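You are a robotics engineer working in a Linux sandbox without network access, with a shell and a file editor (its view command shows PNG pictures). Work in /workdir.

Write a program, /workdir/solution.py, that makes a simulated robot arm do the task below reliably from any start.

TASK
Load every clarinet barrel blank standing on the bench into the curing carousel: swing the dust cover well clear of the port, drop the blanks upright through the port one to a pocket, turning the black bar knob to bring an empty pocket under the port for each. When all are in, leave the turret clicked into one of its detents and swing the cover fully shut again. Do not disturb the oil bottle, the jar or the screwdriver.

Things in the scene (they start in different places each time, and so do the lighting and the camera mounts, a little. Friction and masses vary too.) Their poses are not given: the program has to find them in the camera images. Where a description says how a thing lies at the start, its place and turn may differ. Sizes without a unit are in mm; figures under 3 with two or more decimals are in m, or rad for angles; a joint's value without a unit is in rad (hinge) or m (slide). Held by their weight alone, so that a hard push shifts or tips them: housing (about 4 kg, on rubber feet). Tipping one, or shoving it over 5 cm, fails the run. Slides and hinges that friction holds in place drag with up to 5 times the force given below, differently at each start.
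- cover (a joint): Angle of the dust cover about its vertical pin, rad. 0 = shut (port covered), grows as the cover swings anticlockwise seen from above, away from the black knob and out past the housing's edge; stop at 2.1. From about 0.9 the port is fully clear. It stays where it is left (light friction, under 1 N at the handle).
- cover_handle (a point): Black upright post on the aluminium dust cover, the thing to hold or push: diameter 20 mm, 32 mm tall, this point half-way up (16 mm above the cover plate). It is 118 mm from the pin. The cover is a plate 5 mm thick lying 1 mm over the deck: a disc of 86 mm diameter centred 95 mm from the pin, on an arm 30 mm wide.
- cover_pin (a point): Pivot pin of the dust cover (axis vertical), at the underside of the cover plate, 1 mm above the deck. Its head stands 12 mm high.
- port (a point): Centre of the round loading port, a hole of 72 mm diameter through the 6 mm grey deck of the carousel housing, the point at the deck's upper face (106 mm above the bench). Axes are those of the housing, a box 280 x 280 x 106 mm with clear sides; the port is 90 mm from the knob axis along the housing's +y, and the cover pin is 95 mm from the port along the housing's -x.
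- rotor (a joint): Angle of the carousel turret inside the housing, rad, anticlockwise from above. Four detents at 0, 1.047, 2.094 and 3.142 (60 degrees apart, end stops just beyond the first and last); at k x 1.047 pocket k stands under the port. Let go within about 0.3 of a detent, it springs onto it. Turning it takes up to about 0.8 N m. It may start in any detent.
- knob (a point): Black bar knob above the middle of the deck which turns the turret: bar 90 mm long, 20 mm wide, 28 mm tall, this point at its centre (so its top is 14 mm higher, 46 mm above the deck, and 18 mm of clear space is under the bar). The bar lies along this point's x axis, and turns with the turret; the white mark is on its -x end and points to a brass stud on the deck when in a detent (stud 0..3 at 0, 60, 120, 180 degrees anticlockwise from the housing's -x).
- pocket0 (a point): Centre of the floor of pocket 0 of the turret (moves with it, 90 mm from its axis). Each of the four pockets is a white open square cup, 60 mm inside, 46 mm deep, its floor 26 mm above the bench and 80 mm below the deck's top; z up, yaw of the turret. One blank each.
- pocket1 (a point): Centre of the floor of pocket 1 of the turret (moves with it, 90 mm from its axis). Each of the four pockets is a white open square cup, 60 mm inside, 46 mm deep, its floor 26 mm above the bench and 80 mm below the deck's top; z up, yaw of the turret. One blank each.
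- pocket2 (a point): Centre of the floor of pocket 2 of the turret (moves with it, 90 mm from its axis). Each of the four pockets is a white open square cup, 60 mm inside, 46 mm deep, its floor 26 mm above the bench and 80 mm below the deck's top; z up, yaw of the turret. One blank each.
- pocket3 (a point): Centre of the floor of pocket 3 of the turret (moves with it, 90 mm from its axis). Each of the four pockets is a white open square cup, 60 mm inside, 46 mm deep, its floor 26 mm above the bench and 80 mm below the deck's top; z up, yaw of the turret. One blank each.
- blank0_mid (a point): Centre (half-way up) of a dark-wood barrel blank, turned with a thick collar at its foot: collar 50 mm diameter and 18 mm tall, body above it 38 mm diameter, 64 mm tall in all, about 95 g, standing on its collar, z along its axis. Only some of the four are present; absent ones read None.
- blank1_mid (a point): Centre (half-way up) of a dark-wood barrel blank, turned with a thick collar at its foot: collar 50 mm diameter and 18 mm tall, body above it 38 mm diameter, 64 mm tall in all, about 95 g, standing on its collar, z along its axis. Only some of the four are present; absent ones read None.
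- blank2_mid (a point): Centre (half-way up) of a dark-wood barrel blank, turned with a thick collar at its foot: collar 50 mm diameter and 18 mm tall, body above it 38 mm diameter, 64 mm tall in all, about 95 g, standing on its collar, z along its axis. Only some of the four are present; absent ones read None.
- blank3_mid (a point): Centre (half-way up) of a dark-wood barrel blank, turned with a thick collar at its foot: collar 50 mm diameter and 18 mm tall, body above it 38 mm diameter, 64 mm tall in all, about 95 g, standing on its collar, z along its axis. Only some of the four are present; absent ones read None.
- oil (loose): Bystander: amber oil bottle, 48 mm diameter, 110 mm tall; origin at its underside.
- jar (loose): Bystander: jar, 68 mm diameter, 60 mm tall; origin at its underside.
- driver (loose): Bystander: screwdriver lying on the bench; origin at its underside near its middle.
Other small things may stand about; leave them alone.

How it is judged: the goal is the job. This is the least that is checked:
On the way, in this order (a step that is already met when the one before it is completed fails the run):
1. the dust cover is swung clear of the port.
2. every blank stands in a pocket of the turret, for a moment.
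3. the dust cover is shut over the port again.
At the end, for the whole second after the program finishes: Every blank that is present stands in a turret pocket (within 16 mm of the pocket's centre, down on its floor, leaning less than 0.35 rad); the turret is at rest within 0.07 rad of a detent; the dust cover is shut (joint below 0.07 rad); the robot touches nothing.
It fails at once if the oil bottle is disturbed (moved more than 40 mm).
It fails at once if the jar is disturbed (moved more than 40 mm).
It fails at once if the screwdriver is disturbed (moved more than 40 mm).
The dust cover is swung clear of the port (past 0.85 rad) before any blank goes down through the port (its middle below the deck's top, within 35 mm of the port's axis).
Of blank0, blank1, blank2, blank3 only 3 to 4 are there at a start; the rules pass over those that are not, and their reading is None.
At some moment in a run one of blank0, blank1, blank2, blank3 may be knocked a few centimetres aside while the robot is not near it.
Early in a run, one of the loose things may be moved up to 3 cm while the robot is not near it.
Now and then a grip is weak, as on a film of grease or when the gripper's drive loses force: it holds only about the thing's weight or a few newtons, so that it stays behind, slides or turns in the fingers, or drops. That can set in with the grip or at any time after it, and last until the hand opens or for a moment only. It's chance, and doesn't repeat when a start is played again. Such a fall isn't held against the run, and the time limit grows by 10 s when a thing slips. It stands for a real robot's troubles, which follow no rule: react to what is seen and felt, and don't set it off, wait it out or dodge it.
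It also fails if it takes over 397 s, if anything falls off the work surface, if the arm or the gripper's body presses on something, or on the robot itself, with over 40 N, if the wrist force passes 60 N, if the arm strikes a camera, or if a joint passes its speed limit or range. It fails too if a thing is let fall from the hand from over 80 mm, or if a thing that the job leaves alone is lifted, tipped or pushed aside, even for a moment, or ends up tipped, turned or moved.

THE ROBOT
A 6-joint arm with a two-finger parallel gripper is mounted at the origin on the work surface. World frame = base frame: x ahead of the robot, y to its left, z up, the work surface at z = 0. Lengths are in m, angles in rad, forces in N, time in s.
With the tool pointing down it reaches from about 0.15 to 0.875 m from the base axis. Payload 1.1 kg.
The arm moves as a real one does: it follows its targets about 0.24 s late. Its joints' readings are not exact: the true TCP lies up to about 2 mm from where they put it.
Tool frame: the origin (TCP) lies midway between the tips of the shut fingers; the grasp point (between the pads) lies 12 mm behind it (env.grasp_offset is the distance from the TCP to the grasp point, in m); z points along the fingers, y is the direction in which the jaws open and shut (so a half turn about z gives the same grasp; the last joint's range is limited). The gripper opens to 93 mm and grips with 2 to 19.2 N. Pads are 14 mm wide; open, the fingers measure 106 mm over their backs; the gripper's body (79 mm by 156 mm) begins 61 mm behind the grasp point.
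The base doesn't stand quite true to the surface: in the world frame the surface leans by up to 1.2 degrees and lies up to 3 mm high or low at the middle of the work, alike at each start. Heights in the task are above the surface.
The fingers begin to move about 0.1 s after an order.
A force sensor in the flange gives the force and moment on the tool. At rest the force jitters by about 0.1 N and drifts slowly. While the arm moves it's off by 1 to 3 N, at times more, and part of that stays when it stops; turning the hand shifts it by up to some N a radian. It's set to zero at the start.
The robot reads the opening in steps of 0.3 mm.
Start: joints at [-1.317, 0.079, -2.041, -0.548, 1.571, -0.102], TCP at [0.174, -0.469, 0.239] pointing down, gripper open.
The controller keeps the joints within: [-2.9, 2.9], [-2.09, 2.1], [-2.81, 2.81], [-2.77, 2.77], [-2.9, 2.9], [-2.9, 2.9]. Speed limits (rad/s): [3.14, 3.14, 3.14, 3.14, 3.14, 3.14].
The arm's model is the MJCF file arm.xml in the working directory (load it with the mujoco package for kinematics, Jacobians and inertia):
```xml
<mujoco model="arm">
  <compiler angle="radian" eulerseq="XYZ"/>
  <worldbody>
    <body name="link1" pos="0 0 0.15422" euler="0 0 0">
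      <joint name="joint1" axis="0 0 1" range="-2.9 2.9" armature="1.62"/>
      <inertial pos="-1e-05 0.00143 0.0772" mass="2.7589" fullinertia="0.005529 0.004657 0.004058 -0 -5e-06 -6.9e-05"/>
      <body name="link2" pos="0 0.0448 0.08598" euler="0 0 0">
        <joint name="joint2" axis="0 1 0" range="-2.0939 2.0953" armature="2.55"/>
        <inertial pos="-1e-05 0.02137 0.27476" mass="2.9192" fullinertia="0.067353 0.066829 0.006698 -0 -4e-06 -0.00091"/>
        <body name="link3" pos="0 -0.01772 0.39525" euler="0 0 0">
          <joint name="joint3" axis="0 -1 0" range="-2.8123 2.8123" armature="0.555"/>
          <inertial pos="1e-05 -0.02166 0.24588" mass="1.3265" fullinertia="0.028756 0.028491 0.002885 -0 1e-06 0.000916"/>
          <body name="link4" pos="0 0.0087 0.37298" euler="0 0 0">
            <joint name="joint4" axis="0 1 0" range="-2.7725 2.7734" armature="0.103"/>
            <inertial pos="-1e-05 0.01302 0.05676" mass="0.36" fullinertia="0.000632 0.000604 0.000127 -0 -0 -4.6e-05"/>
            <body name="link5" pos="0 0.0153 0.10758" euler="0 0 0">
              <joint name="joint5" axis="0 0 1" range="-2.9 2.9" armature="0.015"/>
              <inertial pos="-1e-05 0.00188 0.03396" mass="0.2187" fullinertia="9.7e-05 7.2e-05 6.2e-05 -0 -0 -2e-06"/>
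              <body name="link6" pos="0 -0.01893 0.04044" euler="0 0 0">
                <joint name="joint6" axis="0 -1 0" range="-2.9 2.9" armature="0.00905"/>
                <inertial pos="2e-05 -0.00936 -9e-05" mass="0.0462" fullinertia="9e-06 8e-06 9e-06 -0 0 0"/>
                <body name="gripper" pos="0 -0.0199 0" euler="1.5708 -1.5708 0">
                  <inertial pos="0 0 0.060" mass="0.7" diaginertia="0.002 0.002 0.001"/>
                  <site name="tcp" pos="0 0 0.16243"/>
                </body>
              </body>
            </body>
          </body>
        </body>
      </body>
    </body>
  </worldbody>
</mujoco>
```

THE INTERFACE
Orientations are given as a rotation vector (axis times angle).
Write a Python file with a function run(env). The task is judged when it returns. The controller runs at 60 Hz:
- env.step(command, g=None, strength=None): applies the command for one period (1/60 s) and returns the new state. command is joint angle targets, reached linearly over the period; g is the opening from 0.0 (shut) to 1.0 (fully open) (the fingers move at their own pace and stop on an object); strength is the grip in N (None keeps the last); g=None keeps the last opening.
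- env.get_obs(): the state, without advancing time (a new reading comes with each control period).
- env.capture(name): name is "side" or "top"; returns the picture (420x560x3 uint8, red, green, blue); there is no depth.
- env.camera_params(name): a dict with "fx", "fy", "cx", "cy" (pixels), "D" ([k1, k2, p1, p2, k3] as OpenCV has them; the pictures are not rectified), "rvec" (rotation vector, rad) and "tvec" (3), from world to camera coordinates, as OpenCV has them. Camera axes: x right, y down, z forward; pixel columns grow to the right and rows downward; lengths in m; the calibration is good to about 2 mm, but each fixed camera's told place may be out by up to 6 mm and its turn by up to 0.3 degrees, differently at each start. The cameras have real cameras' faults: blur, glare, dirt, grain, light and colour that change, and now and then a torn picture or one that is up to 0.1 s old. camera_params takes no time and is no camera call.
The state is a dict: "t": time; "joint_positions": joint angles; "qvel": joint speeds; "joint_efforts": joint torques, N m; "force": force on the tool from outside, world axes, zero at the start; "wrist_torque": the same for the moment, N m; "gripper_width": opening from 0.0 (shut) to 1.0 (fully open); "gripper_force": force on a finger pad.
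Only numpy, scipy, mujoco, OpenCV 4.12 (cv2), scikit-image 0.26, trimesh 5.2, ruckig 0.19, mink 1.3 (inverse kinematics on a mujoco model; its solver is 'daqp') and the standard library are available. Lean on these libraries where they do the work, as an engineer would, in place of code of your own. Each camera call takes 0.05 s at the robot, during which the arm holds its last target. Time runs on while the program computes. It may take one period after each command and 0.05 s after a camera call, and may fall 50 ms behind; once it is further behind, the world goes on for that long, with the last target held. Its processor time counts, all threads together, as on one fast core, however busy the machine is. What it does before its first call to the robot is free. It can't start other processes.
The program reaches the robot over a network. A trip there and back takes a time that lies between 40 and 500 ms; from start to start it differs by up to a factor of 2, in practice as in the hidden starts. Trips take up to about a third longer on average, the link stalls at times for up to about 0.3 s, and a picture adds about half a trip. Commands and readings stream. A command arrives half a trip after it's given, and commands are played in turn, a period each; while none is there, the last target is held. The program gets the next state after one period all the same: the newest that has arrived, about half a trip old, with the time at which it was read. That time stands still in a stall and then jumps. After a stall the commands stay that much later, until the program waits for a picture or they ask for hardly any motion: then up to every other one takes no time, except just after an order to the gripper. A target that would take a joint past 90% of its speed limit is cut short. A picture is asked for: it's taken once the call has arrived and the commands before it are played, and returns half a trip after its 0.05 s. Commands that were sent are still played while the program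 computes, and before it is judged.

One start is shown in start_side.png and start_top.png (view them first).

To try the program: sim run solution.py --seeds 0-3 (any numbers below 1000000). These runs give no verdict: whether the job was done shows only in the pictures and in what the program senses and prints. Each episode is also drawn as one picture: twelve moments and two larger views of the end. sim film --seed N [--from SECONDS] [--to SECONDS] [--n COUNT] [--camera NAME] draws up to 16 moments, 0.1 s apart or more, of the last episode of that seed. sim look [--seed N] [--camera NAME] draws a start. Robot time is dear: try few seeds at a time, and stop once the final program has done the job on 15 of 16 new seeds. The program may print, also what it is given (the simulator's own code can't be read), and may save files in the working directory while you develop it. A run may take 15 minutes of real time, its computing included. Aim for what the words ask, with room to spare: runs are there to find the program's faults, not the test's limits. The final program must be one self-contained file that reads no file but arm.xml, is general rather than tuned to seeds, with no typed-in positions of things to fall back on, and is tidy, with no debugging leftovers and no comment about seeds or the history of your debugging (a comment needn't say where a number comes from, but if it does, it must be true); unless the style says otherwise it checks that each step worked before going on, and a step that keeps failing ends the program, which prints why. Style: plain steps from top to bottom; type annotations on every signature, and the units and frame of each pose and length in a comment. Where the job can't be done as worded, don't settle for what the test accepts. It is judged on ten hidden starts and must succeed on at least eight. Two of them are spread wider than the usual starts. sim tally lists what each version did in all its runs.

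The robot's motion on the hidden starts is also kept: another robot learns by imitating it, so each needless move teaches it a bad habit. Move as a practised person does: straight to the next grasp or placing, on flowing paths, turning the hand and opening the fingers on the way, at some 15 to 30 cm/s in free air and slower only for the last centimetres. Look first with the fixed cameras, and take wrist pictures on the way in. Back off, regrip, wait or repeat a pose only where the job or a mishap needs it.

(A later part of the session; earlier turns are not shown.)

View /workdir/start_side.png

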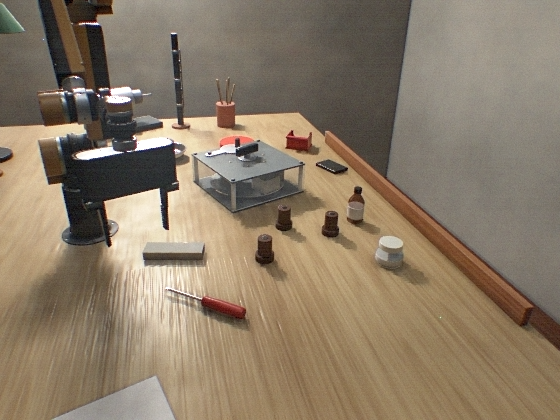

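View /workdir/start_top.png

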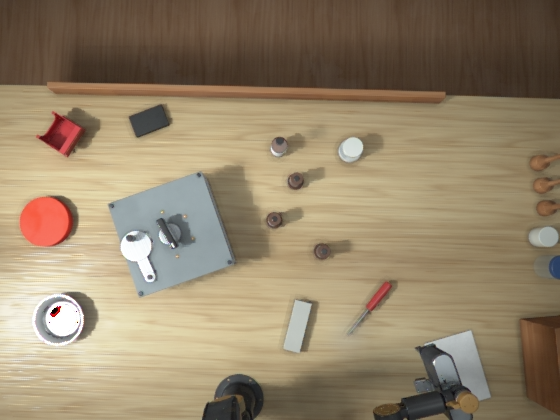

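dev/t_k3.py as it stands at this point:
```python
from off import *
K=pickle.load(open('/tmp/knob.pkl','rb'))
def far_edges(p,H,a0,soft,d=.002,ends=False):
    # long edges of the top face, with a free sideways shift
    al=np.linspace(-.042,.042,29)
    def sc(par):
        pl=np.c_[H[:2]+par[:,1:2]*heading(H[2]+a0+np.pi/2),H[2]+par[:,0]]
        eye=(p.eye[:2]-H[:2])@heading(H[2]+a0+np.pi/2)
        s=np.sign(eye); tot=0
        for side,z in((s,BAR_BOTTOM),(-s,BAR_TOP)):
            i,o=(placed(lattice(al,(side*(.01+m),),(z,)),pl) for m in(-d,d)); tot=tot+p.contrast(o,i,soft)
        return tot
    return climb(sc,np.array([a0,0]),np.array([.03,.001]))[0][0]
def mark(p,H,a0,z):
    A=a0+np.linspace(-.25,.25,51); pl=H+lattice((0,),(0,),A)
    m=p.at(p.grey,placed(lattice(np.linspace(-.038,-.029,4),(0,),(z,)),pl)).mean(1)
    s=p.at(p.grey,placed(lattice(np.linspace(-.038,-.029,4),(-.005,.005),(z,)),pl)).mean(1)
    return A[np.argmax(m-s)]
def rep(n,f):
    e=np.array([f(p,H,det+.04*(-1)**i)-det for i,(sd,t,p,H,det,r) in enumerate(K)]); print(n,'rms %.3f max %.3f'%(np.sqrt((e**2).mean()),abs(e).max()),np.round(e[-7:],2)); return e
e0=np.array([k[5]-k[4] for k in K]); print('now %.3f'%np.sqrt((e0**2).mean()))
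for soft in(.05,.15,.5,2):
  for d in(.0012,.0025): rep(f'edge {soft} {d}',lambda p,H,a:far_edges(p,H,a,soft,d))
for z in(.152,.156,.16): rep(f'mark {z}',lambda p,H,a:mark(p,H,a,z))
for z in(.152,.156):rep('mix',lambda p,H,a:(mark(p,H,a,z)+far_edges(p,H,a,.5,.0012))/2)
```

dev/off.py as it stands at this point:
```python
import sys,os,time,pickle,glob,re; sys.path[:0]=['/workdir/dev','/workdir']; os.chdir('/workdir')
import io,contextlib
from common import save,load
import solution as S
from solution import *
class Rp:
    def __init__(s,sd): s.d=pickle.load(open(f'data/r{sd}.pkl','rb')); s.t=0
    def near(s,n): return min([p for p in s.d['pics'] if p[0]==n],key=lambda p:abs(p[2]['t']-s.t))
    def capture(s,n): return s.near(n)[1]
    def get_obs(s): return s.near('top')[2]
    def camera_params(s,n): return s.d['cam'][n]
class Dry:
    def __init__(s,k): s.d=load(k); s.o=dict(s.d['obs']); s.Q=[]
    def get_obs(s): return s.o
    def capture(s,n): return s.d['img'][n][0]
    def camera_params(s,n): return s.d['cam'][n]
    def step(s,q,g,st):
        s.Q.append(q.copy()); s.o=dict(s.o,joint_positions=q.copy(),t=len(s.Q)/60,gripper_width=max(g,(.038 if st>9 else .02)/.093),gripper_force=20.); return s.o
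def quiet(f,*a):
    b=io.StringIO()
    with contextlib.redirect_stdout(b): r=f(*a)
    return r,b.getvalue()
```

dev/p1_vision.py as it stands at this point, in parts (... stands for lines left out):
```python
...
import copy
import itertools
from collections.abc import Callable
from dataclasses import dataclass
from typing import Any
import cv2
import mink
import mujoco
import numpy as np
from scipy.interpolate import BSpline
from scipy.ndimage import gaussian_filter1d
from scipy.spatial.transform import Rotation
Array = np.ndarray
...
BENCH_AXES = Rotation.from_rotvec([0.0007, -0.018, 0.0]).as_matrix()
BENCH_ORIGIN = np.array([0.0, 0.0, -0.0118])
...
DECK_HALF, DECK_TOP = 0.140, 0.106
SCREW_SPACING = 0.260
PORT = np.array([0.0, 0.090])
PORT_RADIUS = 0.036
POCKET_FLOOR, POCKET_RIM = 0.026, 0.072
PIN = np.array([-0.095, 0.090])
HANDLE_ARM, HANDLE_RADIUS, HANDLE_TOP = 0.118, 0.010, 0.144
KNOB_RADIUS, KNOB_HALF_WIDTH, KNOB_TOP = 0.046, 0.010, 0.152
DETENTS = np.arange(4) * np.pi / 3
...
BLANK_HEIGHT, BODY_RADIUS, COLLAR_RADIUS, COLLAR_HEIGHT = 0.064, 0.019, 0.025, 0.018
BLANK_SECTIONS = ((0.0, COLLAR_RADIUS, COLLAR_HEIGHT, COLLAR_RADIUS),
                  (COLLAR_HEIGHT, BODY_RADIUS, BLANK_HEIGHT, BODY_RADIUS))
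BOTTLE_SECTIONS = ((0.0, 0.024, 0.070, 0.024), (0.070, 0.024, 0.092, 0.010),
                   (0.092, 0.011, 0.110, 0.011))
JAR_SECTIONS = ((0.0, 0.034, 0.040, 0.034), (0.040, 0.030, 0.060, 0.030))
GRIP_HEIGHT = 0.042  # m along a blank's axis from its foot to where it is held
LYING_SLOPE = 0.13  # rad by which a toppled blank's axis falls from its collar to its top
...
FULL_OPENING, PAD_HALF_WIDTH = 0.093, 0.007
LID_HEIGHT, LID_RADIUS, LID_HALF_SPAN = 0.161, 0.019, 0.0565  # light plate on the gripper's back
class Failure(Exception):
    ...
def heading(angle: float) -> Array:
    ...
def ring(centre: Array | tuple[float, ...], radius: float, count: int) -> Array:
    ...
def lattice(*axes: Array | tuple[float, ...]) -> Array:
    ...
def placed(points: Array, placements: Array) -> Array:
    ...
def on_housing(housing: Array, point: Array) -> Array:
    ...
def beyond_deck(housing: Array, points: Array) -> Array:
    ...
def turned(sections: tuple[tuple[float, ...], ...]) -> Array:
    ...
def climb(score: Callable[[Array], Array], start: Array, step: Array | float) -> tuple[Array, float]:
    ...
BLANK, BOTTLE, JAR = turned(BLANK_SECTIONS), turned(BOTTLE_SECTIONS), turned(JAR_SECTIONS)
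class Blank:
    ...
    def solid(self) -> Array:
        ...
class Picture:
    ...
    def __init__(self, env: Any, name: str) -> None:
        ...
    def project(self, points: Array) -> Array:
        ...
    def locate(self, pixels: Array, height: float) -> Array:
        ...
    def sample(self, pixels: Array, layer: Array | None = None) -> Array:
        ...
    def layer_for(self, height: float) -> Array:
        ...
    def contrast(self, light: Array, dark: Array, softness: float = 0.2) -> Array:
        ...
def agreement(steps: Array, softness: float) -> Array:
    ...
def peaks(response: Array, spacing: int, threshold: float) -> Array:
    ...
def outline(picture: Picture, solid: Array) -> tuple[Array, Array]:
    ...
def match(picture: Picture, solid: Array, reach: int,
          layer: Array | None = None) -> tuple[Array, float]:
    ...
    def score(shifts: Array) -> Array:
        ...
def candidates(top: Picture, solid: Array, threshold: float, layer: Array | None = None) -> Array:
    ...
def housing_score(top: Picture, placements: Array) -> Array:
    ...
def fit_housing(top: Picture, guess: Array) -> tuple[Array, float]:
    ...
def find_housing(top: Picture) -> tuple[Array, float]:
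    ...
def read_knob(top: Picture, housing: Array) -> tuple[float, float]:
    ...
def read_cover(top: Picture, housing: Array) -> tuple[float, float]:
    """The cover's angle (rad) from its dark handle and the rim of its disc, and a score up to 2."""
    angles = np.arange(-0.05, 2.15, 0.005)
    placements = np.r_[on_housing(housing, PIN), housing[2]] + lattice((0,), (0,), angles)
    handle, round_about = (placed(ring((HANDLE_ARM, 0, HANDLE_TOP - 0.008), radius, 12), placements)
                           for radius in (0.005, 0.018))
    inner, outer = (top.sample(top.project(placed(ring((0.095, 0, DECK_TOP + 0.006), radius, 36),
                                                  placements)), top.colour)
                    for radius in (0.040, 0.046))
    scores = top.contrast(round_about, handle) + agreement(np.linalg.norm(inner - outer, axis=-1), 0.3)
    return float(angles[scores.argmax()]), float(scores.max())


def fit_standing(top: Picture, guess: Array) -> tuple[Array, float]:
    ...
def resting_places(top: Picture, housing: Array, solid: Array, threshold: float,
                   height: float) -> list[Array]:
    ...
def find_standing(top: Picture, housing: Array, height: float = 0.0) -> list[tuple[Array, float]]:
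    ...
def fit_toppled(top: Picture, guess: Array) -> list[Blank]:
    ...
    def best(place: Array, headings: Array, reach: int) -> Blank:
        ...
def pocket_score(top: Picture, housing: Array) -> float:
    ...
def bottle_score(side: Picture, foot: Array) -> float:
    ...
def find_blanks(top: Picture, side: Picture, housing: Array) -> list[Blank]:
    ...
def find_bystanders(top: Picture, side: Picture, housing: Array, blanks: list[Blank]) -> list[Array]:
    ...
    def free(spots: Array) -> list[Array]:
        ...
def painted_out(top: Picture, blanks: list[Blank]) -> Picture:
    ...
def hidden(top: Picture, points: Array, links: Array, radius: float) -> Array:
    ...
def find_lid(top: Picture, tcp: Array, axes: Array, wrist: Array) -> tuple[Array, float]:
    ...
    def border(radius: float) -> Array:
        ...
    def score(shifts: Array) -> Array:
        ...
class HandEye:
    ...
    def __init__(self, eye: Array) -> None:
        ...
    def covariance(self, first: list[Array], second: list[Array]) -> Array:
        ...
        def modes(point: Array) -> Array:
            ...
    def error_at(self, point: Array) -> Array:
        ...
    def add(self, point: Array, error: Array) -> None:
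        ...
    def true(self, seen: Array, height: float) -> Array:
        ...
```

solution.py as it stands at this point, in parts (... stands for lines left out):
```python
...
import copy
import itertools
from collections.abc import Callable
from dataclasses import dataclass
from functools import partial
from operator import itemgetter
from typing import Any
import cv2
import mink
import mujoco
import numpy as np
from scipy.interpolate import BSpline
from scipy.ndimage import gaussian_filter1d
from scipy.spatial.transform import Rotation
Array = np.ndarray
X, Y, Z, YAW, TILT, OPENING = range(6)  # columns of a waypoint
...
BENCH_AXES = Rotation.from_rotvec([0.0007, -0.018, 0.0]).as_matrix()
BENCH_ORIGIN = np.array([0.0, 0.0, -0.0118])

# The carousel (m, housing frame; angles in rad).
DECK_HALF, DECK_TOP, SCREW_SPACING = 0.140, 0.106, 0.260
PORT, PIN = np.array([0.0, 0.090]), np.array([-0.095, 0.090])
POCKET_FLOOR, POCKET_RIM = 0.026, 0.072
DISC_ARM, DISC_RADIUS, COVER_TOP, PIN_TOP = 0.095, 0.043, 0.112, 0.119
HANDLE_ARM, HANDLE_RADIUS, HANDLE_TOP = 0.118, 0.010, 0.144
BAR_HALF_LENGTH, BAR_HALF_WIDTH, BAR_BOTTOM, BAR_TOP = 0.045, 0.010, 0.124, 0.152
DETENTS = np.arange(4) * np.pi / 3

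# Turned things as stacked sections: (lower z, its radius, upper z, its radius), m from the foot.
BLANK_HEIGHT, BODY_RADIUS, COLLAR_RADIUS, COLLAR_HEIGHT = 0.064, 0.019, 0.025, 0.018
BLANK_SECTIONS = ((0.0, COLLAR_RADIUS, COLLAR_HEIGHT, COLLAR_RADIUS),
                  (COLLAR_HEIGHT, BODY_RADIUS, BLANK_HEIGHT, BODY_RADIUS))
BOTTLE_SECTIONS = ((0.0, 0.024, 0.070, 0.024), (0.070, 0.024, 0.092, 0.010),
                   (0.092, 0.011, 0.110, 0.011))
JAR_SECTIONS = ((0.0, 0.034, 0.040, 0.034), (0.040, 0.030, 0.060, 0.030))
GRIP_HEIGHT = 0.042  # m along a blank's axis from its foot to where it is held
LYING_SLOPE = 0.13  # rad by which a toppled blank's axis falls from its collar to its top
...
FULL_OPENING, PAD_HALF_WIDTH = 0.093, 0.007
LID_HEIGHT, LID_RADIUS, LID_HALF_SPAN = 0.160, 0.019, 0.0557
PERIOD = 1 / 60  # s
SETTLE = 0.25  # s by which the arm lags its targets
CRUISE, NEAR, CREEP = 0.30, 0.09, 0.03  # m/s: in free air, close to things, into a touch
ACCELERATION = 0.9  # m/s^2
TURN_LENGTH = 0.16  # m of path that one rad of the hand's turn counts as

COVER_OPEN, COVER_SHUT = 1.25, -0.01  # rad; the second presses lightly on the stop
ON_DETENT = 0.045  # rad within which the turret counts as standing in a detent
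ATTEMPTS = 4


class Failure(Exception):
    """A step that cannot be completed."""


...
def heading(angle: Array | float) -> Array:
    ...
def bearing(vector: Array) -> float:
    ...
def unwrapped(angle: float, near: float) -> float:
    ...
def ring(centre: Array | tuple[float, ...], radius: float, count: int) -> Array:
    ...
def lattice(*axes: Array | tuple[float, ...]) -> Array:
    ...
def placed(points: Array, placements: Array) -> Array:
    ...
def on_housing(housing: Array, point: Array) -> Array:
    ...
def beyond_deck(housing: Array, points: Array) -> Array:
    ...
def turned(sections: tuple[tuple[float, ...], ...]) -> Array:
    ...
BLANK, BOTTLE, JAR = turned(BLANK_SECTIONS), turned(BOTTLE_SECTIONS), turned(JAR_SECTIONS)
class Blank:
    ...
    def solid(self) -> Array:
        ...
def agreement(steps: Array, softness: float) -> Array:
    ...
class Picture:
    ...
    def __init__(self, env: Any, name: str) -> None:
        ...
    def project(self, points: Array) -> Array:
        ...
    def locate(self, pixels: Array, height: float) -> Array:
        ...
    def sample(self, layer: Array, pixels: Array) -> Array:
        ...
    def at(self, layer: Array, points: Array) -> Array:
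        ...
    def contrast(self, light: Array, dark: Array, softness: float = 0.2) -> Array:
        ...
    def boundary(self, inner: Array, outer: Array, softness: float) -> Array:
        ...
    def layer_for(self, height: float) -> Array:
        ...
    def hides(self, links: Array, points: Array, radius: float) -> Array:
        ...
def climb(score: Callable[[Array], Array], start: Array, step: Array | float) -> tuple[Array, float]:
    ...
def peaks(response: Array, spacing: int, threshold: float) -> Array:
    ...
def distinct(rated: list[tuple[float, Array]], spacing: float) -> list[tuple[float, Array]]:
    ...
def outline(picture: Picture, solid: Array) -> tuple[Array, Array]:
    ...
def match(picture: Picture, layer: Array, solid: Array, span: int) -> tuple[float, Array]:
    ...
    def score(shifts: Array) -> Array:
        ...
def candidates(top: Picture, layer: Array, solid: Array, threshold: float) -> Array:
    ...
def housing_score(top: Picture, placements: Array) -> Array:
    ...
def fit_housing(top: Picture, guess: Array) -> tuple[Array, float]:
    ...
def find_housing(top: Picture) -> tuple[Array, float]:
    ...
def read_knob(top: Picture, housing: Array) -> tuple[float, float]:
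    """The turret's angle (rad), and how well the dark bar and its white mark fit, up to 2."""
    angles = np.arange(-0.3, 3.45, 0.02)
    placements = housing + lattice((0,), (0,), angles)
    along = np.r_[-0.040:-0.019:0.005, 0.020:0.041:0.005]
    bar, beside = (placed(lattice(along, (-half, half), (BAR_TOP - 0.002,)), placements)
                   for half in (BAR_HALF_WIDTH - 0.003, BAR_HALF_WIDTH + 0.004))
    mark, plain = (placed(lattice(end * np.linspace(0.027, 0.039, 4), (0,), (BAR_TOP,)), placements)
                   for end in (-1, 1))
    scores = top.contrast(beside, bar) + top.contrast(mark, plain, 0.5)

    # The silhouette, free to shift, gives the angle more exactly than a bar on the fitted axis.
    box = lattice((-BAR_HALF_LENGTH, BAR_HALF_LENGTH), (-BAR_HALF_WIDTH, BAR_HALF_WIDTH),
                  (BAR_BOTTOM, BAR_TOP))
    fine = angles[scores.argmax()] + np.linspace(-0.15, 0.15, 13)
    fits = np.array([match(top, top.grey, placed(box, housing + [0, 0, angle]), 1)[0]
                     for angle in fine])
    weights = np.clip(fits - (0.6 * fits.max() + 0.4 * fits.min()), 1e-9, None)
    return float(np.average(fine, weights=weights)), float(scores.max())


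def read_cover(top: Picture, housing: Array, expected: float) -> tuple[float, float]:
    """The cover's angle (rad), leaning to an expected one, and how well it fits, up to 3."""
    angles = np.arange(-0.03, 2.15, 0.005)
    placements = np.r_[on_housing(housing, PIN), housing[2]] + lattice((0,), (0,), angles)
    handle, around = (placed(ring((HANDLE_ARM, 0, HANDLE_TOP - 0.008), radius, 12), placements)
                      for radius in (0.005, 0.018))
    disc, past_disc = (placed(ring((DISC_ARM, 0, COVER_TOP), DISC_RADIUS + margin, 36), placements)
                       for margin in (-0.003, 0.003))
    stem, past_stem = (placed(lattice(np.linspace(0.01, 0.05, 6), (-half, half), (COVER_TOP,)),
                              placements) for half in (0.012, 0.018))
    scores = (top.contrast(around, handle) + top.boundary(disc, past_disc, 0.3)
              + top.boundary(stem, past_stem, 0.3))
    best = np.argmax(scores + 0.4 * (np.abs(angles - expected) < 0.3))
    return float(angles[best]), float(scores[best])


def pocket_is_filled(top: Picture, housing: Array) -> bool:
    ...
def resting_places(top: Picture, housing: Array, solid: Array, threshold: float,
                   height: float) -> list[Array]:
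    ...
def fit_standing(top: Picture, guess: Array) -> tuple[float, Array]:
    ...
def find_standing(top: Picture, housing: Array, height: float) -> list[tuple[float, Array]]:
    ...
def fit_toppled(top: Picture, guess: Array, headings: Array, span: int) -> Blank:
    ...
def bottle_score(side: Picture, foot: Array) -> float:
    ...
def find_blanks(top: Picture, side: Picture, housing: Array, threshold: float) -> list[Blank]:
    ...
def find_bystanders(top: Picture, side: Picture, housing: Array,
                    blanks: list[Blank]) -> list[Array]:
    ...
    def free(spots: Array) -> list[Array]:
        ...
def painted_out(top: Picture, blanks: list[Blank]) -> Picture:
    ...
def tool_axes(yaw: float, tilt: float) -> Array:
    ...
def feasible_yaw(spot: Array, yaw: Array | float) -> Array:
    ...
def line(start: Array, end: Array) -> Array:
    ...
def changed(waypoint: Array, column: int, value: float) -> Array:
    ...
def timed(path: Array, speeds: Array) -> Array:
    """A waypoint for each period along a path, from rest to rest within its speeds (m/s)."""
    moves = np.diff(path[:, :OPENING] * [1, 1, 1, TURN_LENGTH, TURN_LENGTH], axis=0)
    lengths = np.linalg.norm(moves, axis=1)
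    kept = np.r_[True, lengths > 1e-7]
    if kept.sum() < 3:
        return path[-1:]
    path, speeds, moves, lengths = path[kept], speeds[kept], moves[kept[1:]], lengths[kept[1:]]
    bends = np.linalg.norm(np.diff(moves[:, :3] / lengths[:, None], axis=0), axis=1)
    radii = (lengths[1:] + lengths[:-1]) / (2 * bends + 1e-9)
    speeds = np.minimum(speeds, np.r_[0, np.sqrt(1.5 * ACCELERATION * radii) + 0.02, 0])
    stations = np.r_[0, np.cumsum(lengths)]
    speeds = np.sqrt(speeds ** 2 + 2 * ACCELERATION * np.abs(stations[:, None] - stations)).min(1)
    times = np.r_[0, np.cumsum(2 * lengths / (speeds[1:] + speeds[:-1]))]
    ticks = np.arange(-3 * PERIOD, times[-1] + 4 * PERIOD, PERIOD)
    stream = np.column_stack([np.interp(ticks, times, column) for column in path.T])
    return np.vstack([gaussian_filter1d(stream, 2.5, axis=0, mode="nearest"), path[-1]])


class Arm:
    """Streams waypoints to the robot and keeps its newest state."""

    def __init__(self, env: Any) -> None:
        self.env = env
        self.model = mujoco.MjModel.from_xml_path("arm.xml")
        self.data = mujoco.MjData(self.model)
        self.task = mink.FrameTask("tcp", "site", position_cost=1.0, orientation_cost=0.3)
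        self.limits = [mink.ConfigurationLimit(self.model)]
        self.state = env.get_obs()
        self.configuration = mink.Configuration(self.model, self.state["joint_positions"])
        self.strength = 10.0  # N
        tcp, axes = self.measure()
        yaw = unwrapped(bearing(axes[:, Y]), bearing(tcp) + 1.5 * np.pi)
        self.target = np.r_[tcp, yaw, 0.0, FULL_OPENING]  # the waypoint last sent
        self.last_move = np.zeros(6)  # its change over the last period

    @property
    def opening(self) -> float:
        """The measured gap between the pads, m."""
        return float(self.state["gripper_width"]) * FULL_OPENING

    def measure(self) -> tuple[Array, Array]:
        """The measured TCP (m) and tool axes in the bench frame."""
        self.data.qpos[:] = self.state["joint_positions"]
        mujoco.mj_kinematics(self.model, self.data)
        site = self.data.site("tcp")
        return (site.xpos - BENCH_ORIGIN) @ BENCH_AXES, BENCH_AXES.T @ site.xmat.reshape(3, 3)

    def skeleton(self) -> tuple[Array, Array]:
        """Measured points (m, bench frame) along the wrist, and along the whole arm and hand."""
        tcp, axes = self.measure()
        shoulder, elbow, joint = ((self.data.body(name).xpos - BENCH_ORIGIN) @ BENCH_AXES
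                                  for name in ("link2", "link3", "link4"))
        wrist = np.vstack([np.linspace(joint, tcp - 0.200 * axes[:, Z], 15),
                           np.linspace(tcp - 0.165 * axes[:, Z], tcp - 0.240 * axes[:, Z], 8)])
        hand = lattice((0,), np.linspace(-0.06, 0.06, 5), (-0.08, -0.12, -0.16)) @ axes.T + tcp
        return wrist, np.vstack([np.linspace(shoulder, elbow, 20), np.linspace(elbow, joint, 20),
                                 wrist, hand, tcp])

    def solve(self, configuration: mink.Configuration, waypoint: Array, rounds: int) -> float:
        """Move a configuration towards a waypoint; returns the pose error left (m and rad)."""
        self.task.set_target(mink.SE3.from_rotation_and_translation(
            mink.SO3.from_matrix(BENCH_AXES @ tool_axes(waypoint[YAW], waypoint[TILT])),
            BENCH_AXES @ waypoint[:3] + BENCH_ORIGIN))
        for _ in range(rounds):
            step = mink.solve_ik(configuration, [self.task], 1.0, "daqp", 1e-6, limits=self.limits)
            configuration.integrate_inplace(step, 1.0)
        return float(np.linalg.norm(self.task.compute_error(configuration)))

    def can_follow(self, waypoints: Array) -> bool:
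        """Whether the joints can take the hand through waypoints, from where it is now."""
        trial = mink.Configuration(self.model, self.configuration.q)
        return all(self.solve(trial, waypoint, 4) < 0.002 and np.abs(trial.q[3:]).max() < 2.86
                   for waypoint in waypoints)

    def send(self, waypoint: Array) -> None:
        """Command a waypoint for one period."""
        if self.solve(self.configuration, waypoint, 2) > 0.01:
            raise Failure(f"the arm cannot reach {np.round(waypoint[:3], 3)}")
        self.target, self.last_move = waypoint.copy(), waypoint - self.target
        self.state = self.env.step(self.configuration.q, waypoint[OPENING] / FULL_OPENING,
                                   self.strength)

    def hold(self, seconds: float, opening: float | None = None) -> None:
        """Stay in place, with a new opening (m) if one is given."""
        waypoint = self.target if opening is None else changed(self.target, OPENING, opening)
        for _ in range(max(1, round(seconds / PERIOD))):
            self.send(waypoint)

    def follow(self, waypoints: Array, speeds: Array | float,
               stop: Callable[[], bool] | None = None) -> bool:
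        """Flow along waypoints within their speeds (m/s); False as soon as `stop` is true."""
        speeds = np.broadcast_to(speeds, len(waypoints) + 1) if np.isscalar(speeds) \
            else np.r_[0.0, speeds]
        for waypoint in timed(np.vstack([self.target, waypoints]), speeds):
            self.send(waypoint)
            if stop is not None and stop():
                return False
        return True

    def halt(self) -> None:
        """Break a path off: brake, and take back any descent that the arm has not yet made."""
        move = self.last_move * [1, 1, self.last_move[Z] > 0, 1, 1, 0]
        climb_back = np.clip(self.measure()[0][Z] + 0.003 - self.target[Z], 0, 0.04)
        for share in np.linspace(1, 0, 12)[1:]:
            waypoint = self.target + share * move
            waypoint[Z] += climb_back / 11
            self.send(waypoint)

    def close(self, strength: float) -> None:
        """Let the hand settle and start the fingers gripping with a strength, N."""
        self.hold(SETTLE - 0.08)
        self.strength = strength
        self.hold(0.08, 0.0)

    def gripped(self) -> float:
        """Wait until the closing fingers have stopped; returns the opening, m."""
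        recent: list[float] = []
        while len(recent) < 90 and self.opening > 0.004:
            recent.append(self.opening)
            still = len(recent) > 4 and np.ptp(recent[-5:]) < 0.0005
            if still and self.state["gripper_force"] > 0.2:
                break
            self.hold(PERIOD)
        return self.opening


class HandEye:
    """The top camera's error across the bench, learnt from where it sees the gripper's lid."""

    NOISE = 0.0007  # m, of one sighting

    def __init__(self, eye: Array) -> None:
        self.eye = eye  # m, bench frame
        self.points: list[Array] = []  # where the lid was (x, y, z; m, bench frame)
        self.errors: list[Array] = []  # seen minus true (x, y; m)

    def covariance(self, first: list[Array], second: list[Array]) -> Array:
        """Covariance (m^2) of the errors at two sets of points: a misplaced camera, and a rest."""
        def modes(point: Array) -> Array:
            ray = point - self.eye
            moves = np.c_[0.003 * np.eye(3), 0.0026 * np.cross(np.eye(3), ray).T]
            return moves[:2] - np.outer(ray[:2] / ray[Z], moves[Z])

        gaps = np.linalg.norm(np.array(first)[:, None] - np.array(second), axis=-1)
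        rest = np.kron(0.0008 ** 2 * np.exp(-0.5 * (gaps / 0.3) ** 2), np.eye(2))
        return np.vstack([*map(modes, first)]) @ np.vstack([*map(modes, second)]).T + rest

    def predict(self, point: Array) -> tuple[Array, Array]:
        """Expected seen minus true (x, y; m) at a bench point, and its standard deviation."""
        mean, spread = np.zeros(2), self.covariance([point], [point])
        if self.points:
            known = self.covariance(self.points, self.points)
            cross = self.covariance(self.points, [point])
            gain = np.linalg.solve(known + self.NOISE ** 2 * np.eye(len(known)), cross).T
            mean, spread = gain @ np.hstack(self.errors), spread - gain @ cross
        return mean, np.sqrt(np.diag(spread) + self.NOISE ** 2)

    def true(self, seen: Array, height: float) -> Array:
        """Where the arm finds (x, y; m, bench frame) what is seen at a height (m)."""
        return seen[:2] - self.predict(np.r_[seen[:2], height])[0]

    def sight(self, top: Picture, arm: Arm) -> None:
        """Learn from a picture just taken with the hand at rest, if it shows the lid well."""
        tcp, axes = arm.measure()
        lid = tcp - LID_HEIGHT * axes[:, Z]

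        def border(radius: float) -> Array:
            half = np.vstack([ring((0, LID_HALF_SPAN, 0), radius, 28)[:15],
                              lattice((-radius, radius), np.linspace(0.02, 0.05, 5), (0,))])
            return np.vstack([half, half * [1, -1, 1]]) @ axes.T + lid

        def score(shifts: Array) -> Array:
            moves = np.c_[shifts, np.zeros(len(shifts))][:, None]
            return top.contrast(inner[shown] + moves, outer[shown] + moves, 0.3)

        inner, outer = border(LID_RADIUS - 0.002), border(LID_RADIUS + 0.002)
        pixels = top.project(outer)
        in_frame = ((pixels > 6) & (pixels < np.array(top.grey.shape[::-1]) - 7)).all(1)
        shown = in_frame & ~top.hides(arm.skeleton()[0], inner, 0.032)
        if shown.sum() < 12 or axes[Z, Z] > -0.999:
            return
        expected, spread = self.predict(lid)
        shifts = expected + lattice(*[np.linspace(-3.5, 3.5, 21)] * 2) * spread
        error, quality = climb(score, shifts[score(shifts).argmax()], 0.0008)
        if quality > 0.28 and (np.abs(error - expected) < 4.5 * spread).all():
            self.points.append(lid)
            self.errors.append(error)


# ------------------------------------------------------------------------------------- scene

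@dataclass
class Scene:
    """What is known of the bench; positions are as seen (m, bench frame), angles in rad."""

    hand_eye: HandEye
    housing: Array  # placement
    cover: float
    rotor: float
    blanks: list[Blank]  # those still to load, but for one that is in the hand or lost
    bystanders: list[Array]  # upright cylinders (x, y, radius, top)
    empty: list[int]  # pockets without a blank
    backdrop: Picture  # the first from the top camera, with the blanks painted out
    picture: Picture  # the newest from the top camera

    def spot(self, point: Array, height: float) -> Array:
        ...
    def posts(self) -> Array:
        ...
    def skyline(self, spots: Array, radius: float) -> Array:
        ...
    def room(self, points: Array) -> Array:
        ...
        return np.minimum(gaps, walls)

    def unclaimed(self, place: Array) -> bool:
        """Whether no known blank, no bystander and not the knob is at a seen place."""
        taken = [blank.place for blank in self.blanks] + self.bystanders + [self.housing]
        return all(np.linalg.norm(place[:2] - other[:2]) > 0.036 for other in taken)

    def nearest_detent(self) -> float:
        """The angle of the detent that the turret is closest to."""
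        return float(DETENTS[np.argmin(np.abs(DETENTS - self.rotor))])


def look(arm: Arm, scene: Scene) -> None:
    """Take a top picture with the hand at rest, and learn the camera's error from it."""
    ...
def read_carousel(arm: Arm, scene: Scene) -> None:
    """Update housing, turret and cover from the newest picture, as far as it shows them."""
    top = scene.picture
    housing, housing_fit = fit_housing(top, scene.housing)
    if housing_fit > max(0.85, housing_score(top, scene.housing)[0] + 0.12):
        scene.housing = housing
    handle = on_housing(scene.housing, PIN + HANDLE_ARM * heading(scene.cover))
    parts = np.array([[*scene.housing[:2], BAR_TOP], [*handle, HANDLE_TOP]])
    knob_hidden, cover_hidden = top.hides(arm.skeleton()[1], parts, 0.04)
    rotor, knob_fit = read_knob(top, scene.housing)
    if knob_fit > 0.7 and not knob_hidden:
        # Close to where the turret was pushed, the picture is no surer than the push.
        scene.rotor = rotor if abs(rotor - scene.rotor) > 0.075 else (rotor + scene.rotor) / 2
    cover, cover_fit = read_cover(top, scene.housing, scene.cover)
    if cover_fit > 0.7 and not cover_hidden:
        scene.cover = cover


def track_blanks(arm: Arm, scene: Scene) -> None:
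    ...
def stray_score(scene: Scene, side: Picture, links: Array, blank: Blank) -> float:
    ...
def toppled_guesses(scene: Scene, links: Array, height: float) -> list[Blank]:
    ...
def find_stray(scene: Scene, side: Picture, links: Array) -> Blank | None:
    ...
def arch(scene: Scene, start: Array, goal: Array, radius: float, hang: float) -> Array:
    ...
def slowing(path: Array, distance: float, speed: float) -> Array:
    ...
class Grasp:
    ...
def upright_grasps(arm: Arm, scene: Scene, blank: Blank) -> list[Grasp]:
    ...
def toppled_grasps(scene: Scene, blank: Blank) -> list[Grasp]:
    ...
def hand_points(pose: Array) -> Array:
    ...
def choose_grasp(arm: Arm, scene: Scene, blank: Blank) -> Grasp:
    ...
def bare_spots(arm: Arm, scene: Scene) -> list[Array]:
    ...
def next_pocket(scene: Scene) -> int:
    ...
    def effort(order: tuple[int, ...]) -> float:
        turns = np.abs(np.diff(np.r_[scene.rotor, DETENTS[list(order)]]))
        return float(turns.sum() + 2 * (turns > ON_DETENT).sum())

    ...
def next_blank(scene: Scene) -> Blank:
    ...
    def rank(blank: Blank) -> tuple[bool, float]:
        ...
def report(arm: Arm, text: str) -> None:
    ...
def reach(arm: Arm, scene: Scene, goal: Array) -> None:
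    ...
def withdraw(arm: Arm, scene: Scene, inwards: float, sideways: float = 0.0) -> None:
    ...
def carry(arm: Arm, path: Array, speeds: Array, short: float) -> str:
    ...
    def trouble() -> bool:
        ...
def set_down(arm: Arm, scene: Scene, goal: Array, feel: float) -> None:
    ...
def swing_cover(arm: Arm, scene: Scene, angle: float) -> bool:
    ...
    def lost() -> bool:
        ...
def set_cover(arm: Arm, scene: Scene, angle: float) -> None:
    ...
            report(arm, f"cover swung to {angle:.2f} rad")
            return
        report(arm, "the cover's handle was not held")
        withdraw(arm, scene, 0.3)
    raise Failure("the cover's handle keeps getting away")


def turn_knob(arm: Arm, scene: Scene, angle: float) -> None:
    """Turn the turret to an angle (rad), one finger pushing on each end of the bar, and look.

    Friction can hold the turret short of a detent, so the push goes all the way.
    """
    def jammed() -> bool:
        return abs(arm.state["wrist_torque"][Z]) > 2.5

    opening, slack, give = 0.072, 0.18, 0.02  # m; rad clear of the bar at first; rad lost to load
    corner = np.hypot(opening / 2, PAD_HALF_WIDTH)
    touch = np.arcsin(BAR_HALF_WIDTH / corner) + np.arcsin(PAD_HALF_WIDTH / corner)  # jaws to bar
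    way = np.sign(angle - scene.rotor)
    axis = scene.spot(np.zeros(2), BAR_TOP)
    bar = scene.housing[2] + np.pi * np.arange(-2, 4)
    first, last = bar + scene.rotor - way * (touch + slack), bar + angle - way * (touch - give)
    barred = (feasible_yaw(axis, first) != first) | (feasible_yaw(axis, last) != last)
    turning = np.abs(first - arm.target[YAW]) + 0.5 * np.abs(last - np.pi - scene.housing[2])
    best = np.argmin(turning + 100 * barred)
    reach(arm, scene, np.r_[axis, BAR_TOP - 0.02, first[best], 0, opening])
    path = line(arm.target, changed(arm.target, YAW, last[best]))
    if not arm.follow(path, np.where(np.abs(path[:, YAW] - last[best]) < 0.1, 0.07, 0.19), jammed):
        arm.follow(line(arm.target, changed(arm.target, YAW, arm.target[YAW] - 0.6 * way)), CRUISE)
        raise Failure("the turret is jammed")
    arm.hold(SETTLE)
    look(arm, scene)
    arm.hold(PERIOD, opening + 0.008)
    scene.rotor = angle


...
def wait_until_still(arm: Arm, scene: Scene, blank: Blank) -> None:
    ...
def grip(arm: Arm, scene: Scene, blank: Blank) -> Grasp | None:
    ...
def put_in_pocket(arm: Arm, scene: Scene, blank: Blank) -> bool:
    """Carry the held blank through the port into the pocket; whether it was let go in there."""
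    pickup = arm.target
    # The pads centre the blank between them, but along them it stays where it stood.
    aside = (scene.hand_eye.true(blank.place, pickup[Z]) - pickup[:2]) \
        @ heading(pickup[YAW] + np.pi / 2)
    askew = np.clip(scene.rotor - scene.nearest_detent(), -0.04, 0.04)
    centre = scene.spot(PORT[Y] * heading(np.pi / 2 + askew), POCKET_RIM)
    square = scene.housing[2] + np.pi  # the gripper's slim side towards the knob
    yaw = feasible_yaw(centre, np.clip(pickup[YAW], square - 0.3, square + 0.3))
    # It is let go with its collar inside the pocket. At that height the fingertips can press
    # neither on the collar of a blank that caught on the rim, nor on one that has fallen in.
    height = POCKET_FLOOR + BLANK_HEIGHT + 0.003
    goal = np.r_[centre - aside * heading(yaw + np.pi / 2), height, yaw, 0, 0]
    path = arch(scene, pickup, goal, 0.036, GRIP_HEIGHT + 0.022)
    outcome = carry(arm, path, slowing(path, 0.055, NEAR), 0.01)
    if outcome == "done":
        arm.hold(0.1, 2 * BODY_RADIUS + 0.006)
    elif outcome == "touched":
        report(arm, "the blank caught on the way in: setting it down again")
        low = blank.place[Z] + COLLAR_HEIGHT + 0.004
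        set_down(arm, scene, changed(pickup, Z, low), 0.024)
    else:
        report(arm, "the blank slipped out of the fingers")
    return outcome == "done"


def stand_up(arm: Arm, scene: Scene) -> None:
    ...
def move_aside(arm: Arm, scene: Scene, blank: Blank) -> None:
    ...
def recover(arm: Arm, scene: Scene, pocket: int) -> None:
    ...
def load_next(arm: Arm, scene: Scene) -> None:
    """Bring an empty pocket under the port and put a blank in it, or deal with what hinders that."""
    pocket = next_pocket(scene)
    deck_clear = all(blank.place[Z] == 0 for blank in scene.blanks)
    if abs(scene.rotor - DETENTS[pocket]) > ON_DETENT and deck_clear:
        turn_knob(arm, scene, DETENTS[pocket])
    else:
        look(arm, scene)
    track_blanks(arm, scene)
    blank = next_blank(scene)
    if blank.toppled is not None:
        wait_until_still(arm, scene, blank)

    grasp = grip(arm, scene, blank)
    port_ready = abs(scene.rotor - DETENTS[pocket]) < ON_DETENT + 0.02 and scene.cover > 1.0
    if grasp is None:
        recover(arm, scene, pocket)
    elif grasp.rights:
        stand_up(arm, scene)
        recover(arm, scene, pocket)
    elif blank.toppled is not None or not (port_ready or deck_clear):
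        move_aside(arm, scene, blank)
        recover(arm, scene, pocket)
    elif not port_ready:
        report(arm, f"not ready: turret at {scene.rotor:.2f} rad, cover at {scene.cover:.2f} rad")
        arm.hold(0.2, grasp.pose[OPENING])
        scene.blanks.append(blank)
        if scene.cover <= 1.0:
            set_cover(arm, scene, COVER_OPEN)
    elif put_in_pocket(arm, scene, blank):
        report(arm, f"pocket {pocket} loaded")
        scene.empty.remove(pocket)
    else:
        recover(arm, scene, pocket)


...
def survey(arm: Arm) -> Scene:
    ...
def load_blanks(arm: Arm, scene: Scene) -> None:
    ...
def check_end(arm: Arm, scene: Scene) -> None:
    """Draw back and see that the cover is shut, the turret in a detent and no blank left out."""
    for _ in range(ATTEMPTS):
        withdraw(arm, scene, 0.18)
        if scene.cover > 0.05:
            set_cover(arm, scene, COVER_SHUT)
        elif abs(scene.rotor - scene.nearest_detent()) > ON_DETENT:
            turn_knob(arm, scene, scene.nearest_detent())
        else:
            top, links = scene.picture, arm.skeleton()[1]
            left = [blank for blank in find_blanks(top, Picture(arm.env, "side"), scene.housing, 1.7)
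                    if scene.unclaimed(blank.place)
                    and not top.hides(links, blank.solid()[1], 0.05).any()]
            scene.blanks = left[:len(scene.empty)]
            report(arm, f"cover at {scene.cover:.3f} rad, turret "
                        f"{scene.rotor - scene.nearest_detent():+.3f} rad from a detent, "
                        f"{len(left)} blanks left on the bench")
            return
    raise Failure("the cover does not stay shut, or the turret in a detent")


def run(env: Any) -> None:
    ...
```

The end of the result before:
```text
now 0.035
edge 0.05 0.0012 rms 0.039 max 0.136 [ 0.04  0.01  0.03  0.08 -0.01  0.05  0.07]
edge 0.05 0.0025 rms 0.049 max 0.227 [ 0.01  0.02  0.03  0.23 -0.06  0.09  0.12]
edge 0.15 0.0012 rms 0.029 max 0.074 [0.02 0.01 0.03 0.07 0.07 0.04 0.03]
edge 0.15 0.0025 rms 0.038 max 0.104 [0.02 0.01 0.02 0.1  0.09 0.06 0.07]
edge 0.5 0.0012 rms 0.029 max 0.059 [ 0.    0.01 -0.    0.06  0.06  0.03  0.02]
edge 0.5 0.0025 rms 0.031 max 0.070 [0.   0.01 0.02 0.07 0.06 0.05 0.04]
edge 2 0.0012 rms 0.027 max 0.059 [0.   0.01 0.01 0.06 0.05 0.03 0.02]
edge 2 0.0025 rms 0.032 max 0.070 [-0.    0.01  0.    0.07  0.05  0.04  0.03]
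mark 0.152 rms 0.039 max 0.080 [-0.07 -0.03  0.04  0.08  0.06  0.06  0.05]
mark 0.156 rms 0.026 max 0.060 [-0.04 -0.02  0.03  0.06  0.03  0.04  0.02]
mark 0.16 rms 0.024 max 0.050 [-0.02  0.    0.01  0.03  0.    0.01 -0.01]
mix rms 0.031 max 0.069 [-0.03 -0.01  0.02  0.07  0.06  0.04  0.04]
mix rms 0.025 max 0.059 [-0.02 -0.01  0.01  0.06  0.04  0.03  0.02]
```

```bash
cd /workdir/dev && cat >> t_k3.py <<'P'
rows=[]
for k in range(80):
    e=Dry(k); p=Picture(e,'top'); H,_=find_housing(p); r,f=read_knob(p,H); det=DETENTS[np.argmin(abs(DETENTS-r))]
    rows.append((r-det,far_edges(p,H,r,2,.0012)-det,mark(p,H,r,.158)-det))
R=np.array(rows); R=R[np.argsort(R[:,1:].mean(1))]
for c in R.T: print(' '.join('%d'%round(100*x) for x in c))
print(np.std(R[:,0]-R[:,1]),np.std(R[:,0]-R[:,2]),np.std(R[:,1]-R[:,2]))
P
python t_k3.py | tail -4
```

```text
-48 -22 -25 -21 -22 -22 -22 -21 -20 -21 -24 -19 -17 -20 -24 -16 -19 -17 -21 -17 -13 -20 -8 -15 -18 -17 -12 -18 -12 -7 -8 -8 -2 0 -3 1 -2 3 3 4 7 9 1 7 11 10 10 14 10 13 8 16 13 14 15 16 19 18 14 17 20 20 19 15 18 20 18 19 18 21 19 20 21 19 20 20 26 20 50 50
-49 -22 -22 -24 -22 -21 -21 -23 -21 -20 -17 -20 -22 -19 -19 -16 -17 -17 -15 -17 -15 -13 -13 -14 -11 -9 -13 -9 -10 -7 -7 -6 -6 -2 0 0 -1 4 3 5 6 7 7 9 8 8 11 11 13 12 11 14 15 15 15 16 16 17 18 19 19 18 16 19 16 17 19 20 18 20 21 20 21 23 23 26 22 23 48 48
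-51 -27 -27 -24 -24 -23 -23 -20 -22 -21 -24 -20 -19 -19 -18 -20 -19 -19 -20 -18 -16 -17 -15 -13 -16 -16 -12 -14 -11 -13 -10 -10 -5 -5 -2 -1 1 0 2 2 2 2 2 8 10 11 9 10 9 11 12 12 12 13 14 14 17 17 16 16 17 18 19 17 21 21 18 18 20 18 20 21 20 18 19 18 22 22 49 50
0.029268586342431478 0.024443493510543868 0.025013077634197106
```

```bash
cd /workdir/dev && cat > t_k4.py <<'P'
from off import *
K=pickle.load(open('/tmp/knob.pkl','rb'))
def coarse(top,housing,zm,lat):
    angles = np.arange(-0.3, 3.45, 0.02)
    placements = housing + lattice((0,), (0,), angles)
    along = np.r_[-0.040:-0.019:0.005, 0.020:0.041:0.005]
    bar, beside = (placed(lattice(along, (-half, half), (BAR_TOP - 0.002,)), placements)
                   for half in (BAR_HALF_WIDTH - 0.003, BAR_HALF_WIDTH + 0.004))
    mark, plain = (placed(lattice(end * np.linspace(0.027, 0.039, 4), (0,), (zm,)), placements)
                   for end in (-1, 1))
    scores = top.contrast(beside, bar) + top.contrast(mark, plain, 0.5)
    if lat:
        w=np.clip(scores-(scores.max()-lat),0,None)*(abs(angles-angles[scores.argmax()])<.4); return np.average(angles,weights=w)
    return angles[scores.argmax()]
for zm in(.152,.153,.158):
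  for lat in(0,.2,.4):
    e=np.array([coarse(p,H,zm,lat)-det for sd,t,p,H,det,r in K]); print(zm,lat,'%.3f %.3f'%(np.sqrt((e**2).mean()),abs(e).max()))
P
python t_k4.py
```

```text
0.152 0 0.034 0.060
0.152 0.2 0.036 0.070
0.152 0.4 0.038 0.076
0.153 0 0.035 0.080
0.153 0.2 0.035 0.067
0.153 0.4 0.036 0.073
0.158 0 0.028 0.060
0.158 0.2 0.029 0.055
0.158 0.4 0.030 0.060
```

```bash
cd /workdir && cp solution.py dev/sol_v1.py && python - <<'P'
s=open('solution.py').read()
def rep(a,b):
    global s
    assert s.count(a)==1,(s.count(a),a); s=s.replace(a,b)
rep('''ON_DETENT = 0.045  # rad within which the turret counts as standing in a detent
''','''KNOB_DOUBT = 0.15  # rad within which a picture of the knob does not overrule what was felt
''')
rep('''BAR_HALF_LENGTH, BAR_HALF_WIDTH, BAR_BOTTOM, BAR_TOP = 0.045, 0.010, 0.124, 0.152''','''BAR_HALF_WIDTH, BAR_TOP = 0.010, 0.152''')
i=s.index("\n    # The silhouette, free to shift"); j=s.index("\n\ndef read_cover")
s=s[:i]+"    return float(angles[scores.argmax()]), float(scores.max())\n"+s[j:]
rep('''    picture: Picture  # the newest from the top camera
''','''    picture: Picture  # the newest from the top camera
    seated: int | None = None  # the pocket whose detent the turret has been pushed into
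''')
i=s.index("\n    def nearest_detent"); j=s.index("\n\ndef look(")
s=s[:i]+s[j:]
rep('''    if knob_fit > 0.7 and not knob_hidden:
        # Close to where the turret was pushed, the picture is no surer than the push.
        scene.rotor = rotor if abs(rotor - scene.rotor) > 0.075 else (rotor + scene.rotor) / 2
''','''    if knob_fit > 0.7 and not knob_hidden and abs(rotor - scene.rotor) > KNOB_DOUBT:
        scene.rotor, scene.seated = rotor, None
''')
rep('''        return float(turns.sum() + 2 * (turns > ON_DETENT).sum())''','''        return float(turns.sum() + 2 * (order[0] != scene.seated))''')
i=s.index("def turn_knob"); j=s.index("    def jammed")
s=s[:i]+'''def push_knob(arm: Arm, scene: Scene, angle: float, way: int) -> bool:
    """Push the turret one way round (+1 or -1) to an angle (rad), and look while it settles.

    One finger pushes on each end of the bar. Returns whether they still feel it at the end.
    """
'''+s[j:]
rep('''    way = np.sign(angle - scene.rotor)
''','')
rep('''    arm.hold(PERIOD, opening + 0.008)
    scene.rotor = angle
''','''    felt = arm.state["gripper_force"] > 0.5 and abs(arm.opening - opening) < 0.002
    arm.hold(PERIOD, opening + 0.008)
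    return felt


def set_turret(arm: Arm, scene: Scene, pocket: int) -> None:
    """Push the turret all the way into a pocket's detent, as friction can hold it off one."""
    for _ in range(ATTEMPTS):
        way = 1 if DETENTS[pocket] > scene.rotor else -1
        if push_knob(arm, scene, DETENTS[pocket], way):
            scene.rotor, scene.seated = DETENTS[pocket], pocket
            return
        report(arm, "the knob got away from the fingers")
        scene.rotor, scene.seated = DETENTS[pocket] + way * KNOB_DOUBT / 2, None
        withdraw(arm, scene, 0.3)
    raise Failure("the turret does not go into its detent")
''')
rep('''    askew = np.clip(scene.rotor - scene.nearest_detent(), -0.04, 0.04)
    centre = scene.spot(PORT[Y] * heading(np.pi / 2 + askew), POCKET_RIM)
''','''    centre = scene.spot(PORT, POCKET_RIM)
''')
rep('''        low = blank.place[Z] + COLLAR_HEIGHT + 0.004
''','''        scene.seated = None
        low = blank.place[Z] + COLLAR_HEIGHT + 0.004
''')
rep('''    if abs(scene.rotor - DETENTS[pocket]) > ON_DETENT and deck_clear:
        turn_knob(arm, scene, DETENTS[pocket])
''','''    if scene.seated != pocket and deck_clear:
        set_turret(arm, scene, pocket)
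''')
rep('''abs(scene.rotor - DETENTS[pocket]) < ON_DETENT + 0.02 and scene.cover''','''scene.seated == pocket and scene.cover''')
rep('''        elif abs(scene.rotor - scene.nearest_detent()) > ON_DETENT:
            turn_knob(arm, scene, scene.nearest_detent())
''','''        elif scene.seated is None:
            set_turret(arm, scene, int(np.argmin(np.abs(DETENTS - scene.rotor))))
''')
rep('''            report(arm, f"cover at {scene.cover:.3f} rad, turret "
                        f"{scene.rotor - scene.nearest_detent():+.3f} rad from a detent, "
                        f"{len(left)} blanks left on the bench")''','''            report(arm, f"cover at {scene.cover:.3f} rad, turret in detent {scene.seated}, "
                        f"{len(left)} blanks left on the bench")''')
open('solution.py','w').write(s)
P
grep -n "ON_DETENT\|nearest_detent\|turn_knob\|BAR_BOTTOM\|BAR_HALF_LENGTH" solution.py; awk 'length>100{print FILENAME": "FNR": "length}' solution.py; cat dev/t_cov.py | head -30
```

```text
solution.py: 218: 101
solution.py: 1201: 101
solution.py: 1249: 101
solution.py: 1277: 101
from off import *
for sd in (9,11,8,2):
    e=Rp(sd); arm=Arm(e); sc,o=quiet(survey,arm); out=[]
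    for p in e.d['pics'][2:]:
        if p[0]!='top': continue
        e.t=p[2]['t']; n=len(sc.hand_eye.points); look(arm,sc); out.append('%.2f/%.1f%s'%(*read_cover(sc.picture,sc.housing,1.25),'' if len(sc.hand_eye.points)>n else '*'))
    print(o.strip(),*out[:18])
print(sorted(round(read_cover(t,find_housing(t)[0],0)[1],2) for t in (Picture(Dry(k),'top') for k in range(80)))[:5])
for sd,t in((11,18.1),(11,20.5),(11,30.4),(11,51),(11,54),(11,43),(7,20.5),(10,17.9),(8,20.4)):
    e=Rp(sd); arm=Arm(e); sc,o=quiet(survey,arm); e.t=t; look(arm,sc); read_carousel(arm,sc); side=Picture(e,'side')
    old=sc.blanks; sc.blanks=[Blank(f) for s,f in find_standing(sc.picture,sc.housing,0) if s>.95 and f[0]>.4 and sc.unclaimed(f)|any(np.linalg.norm(f-b.place)<.04 for b in old)]
    t0=time.process_time(); L=arm.skeleton()[1]; b=find_stray(sc,side,L); print(sd,t,b,b and round(stray_score(sc,side,L,b),2),round(time.process_time()-t0,2),pocket_is_filled(sc.picture,sc.housing),bare_spots(arm,sc)[0].round(2))
```

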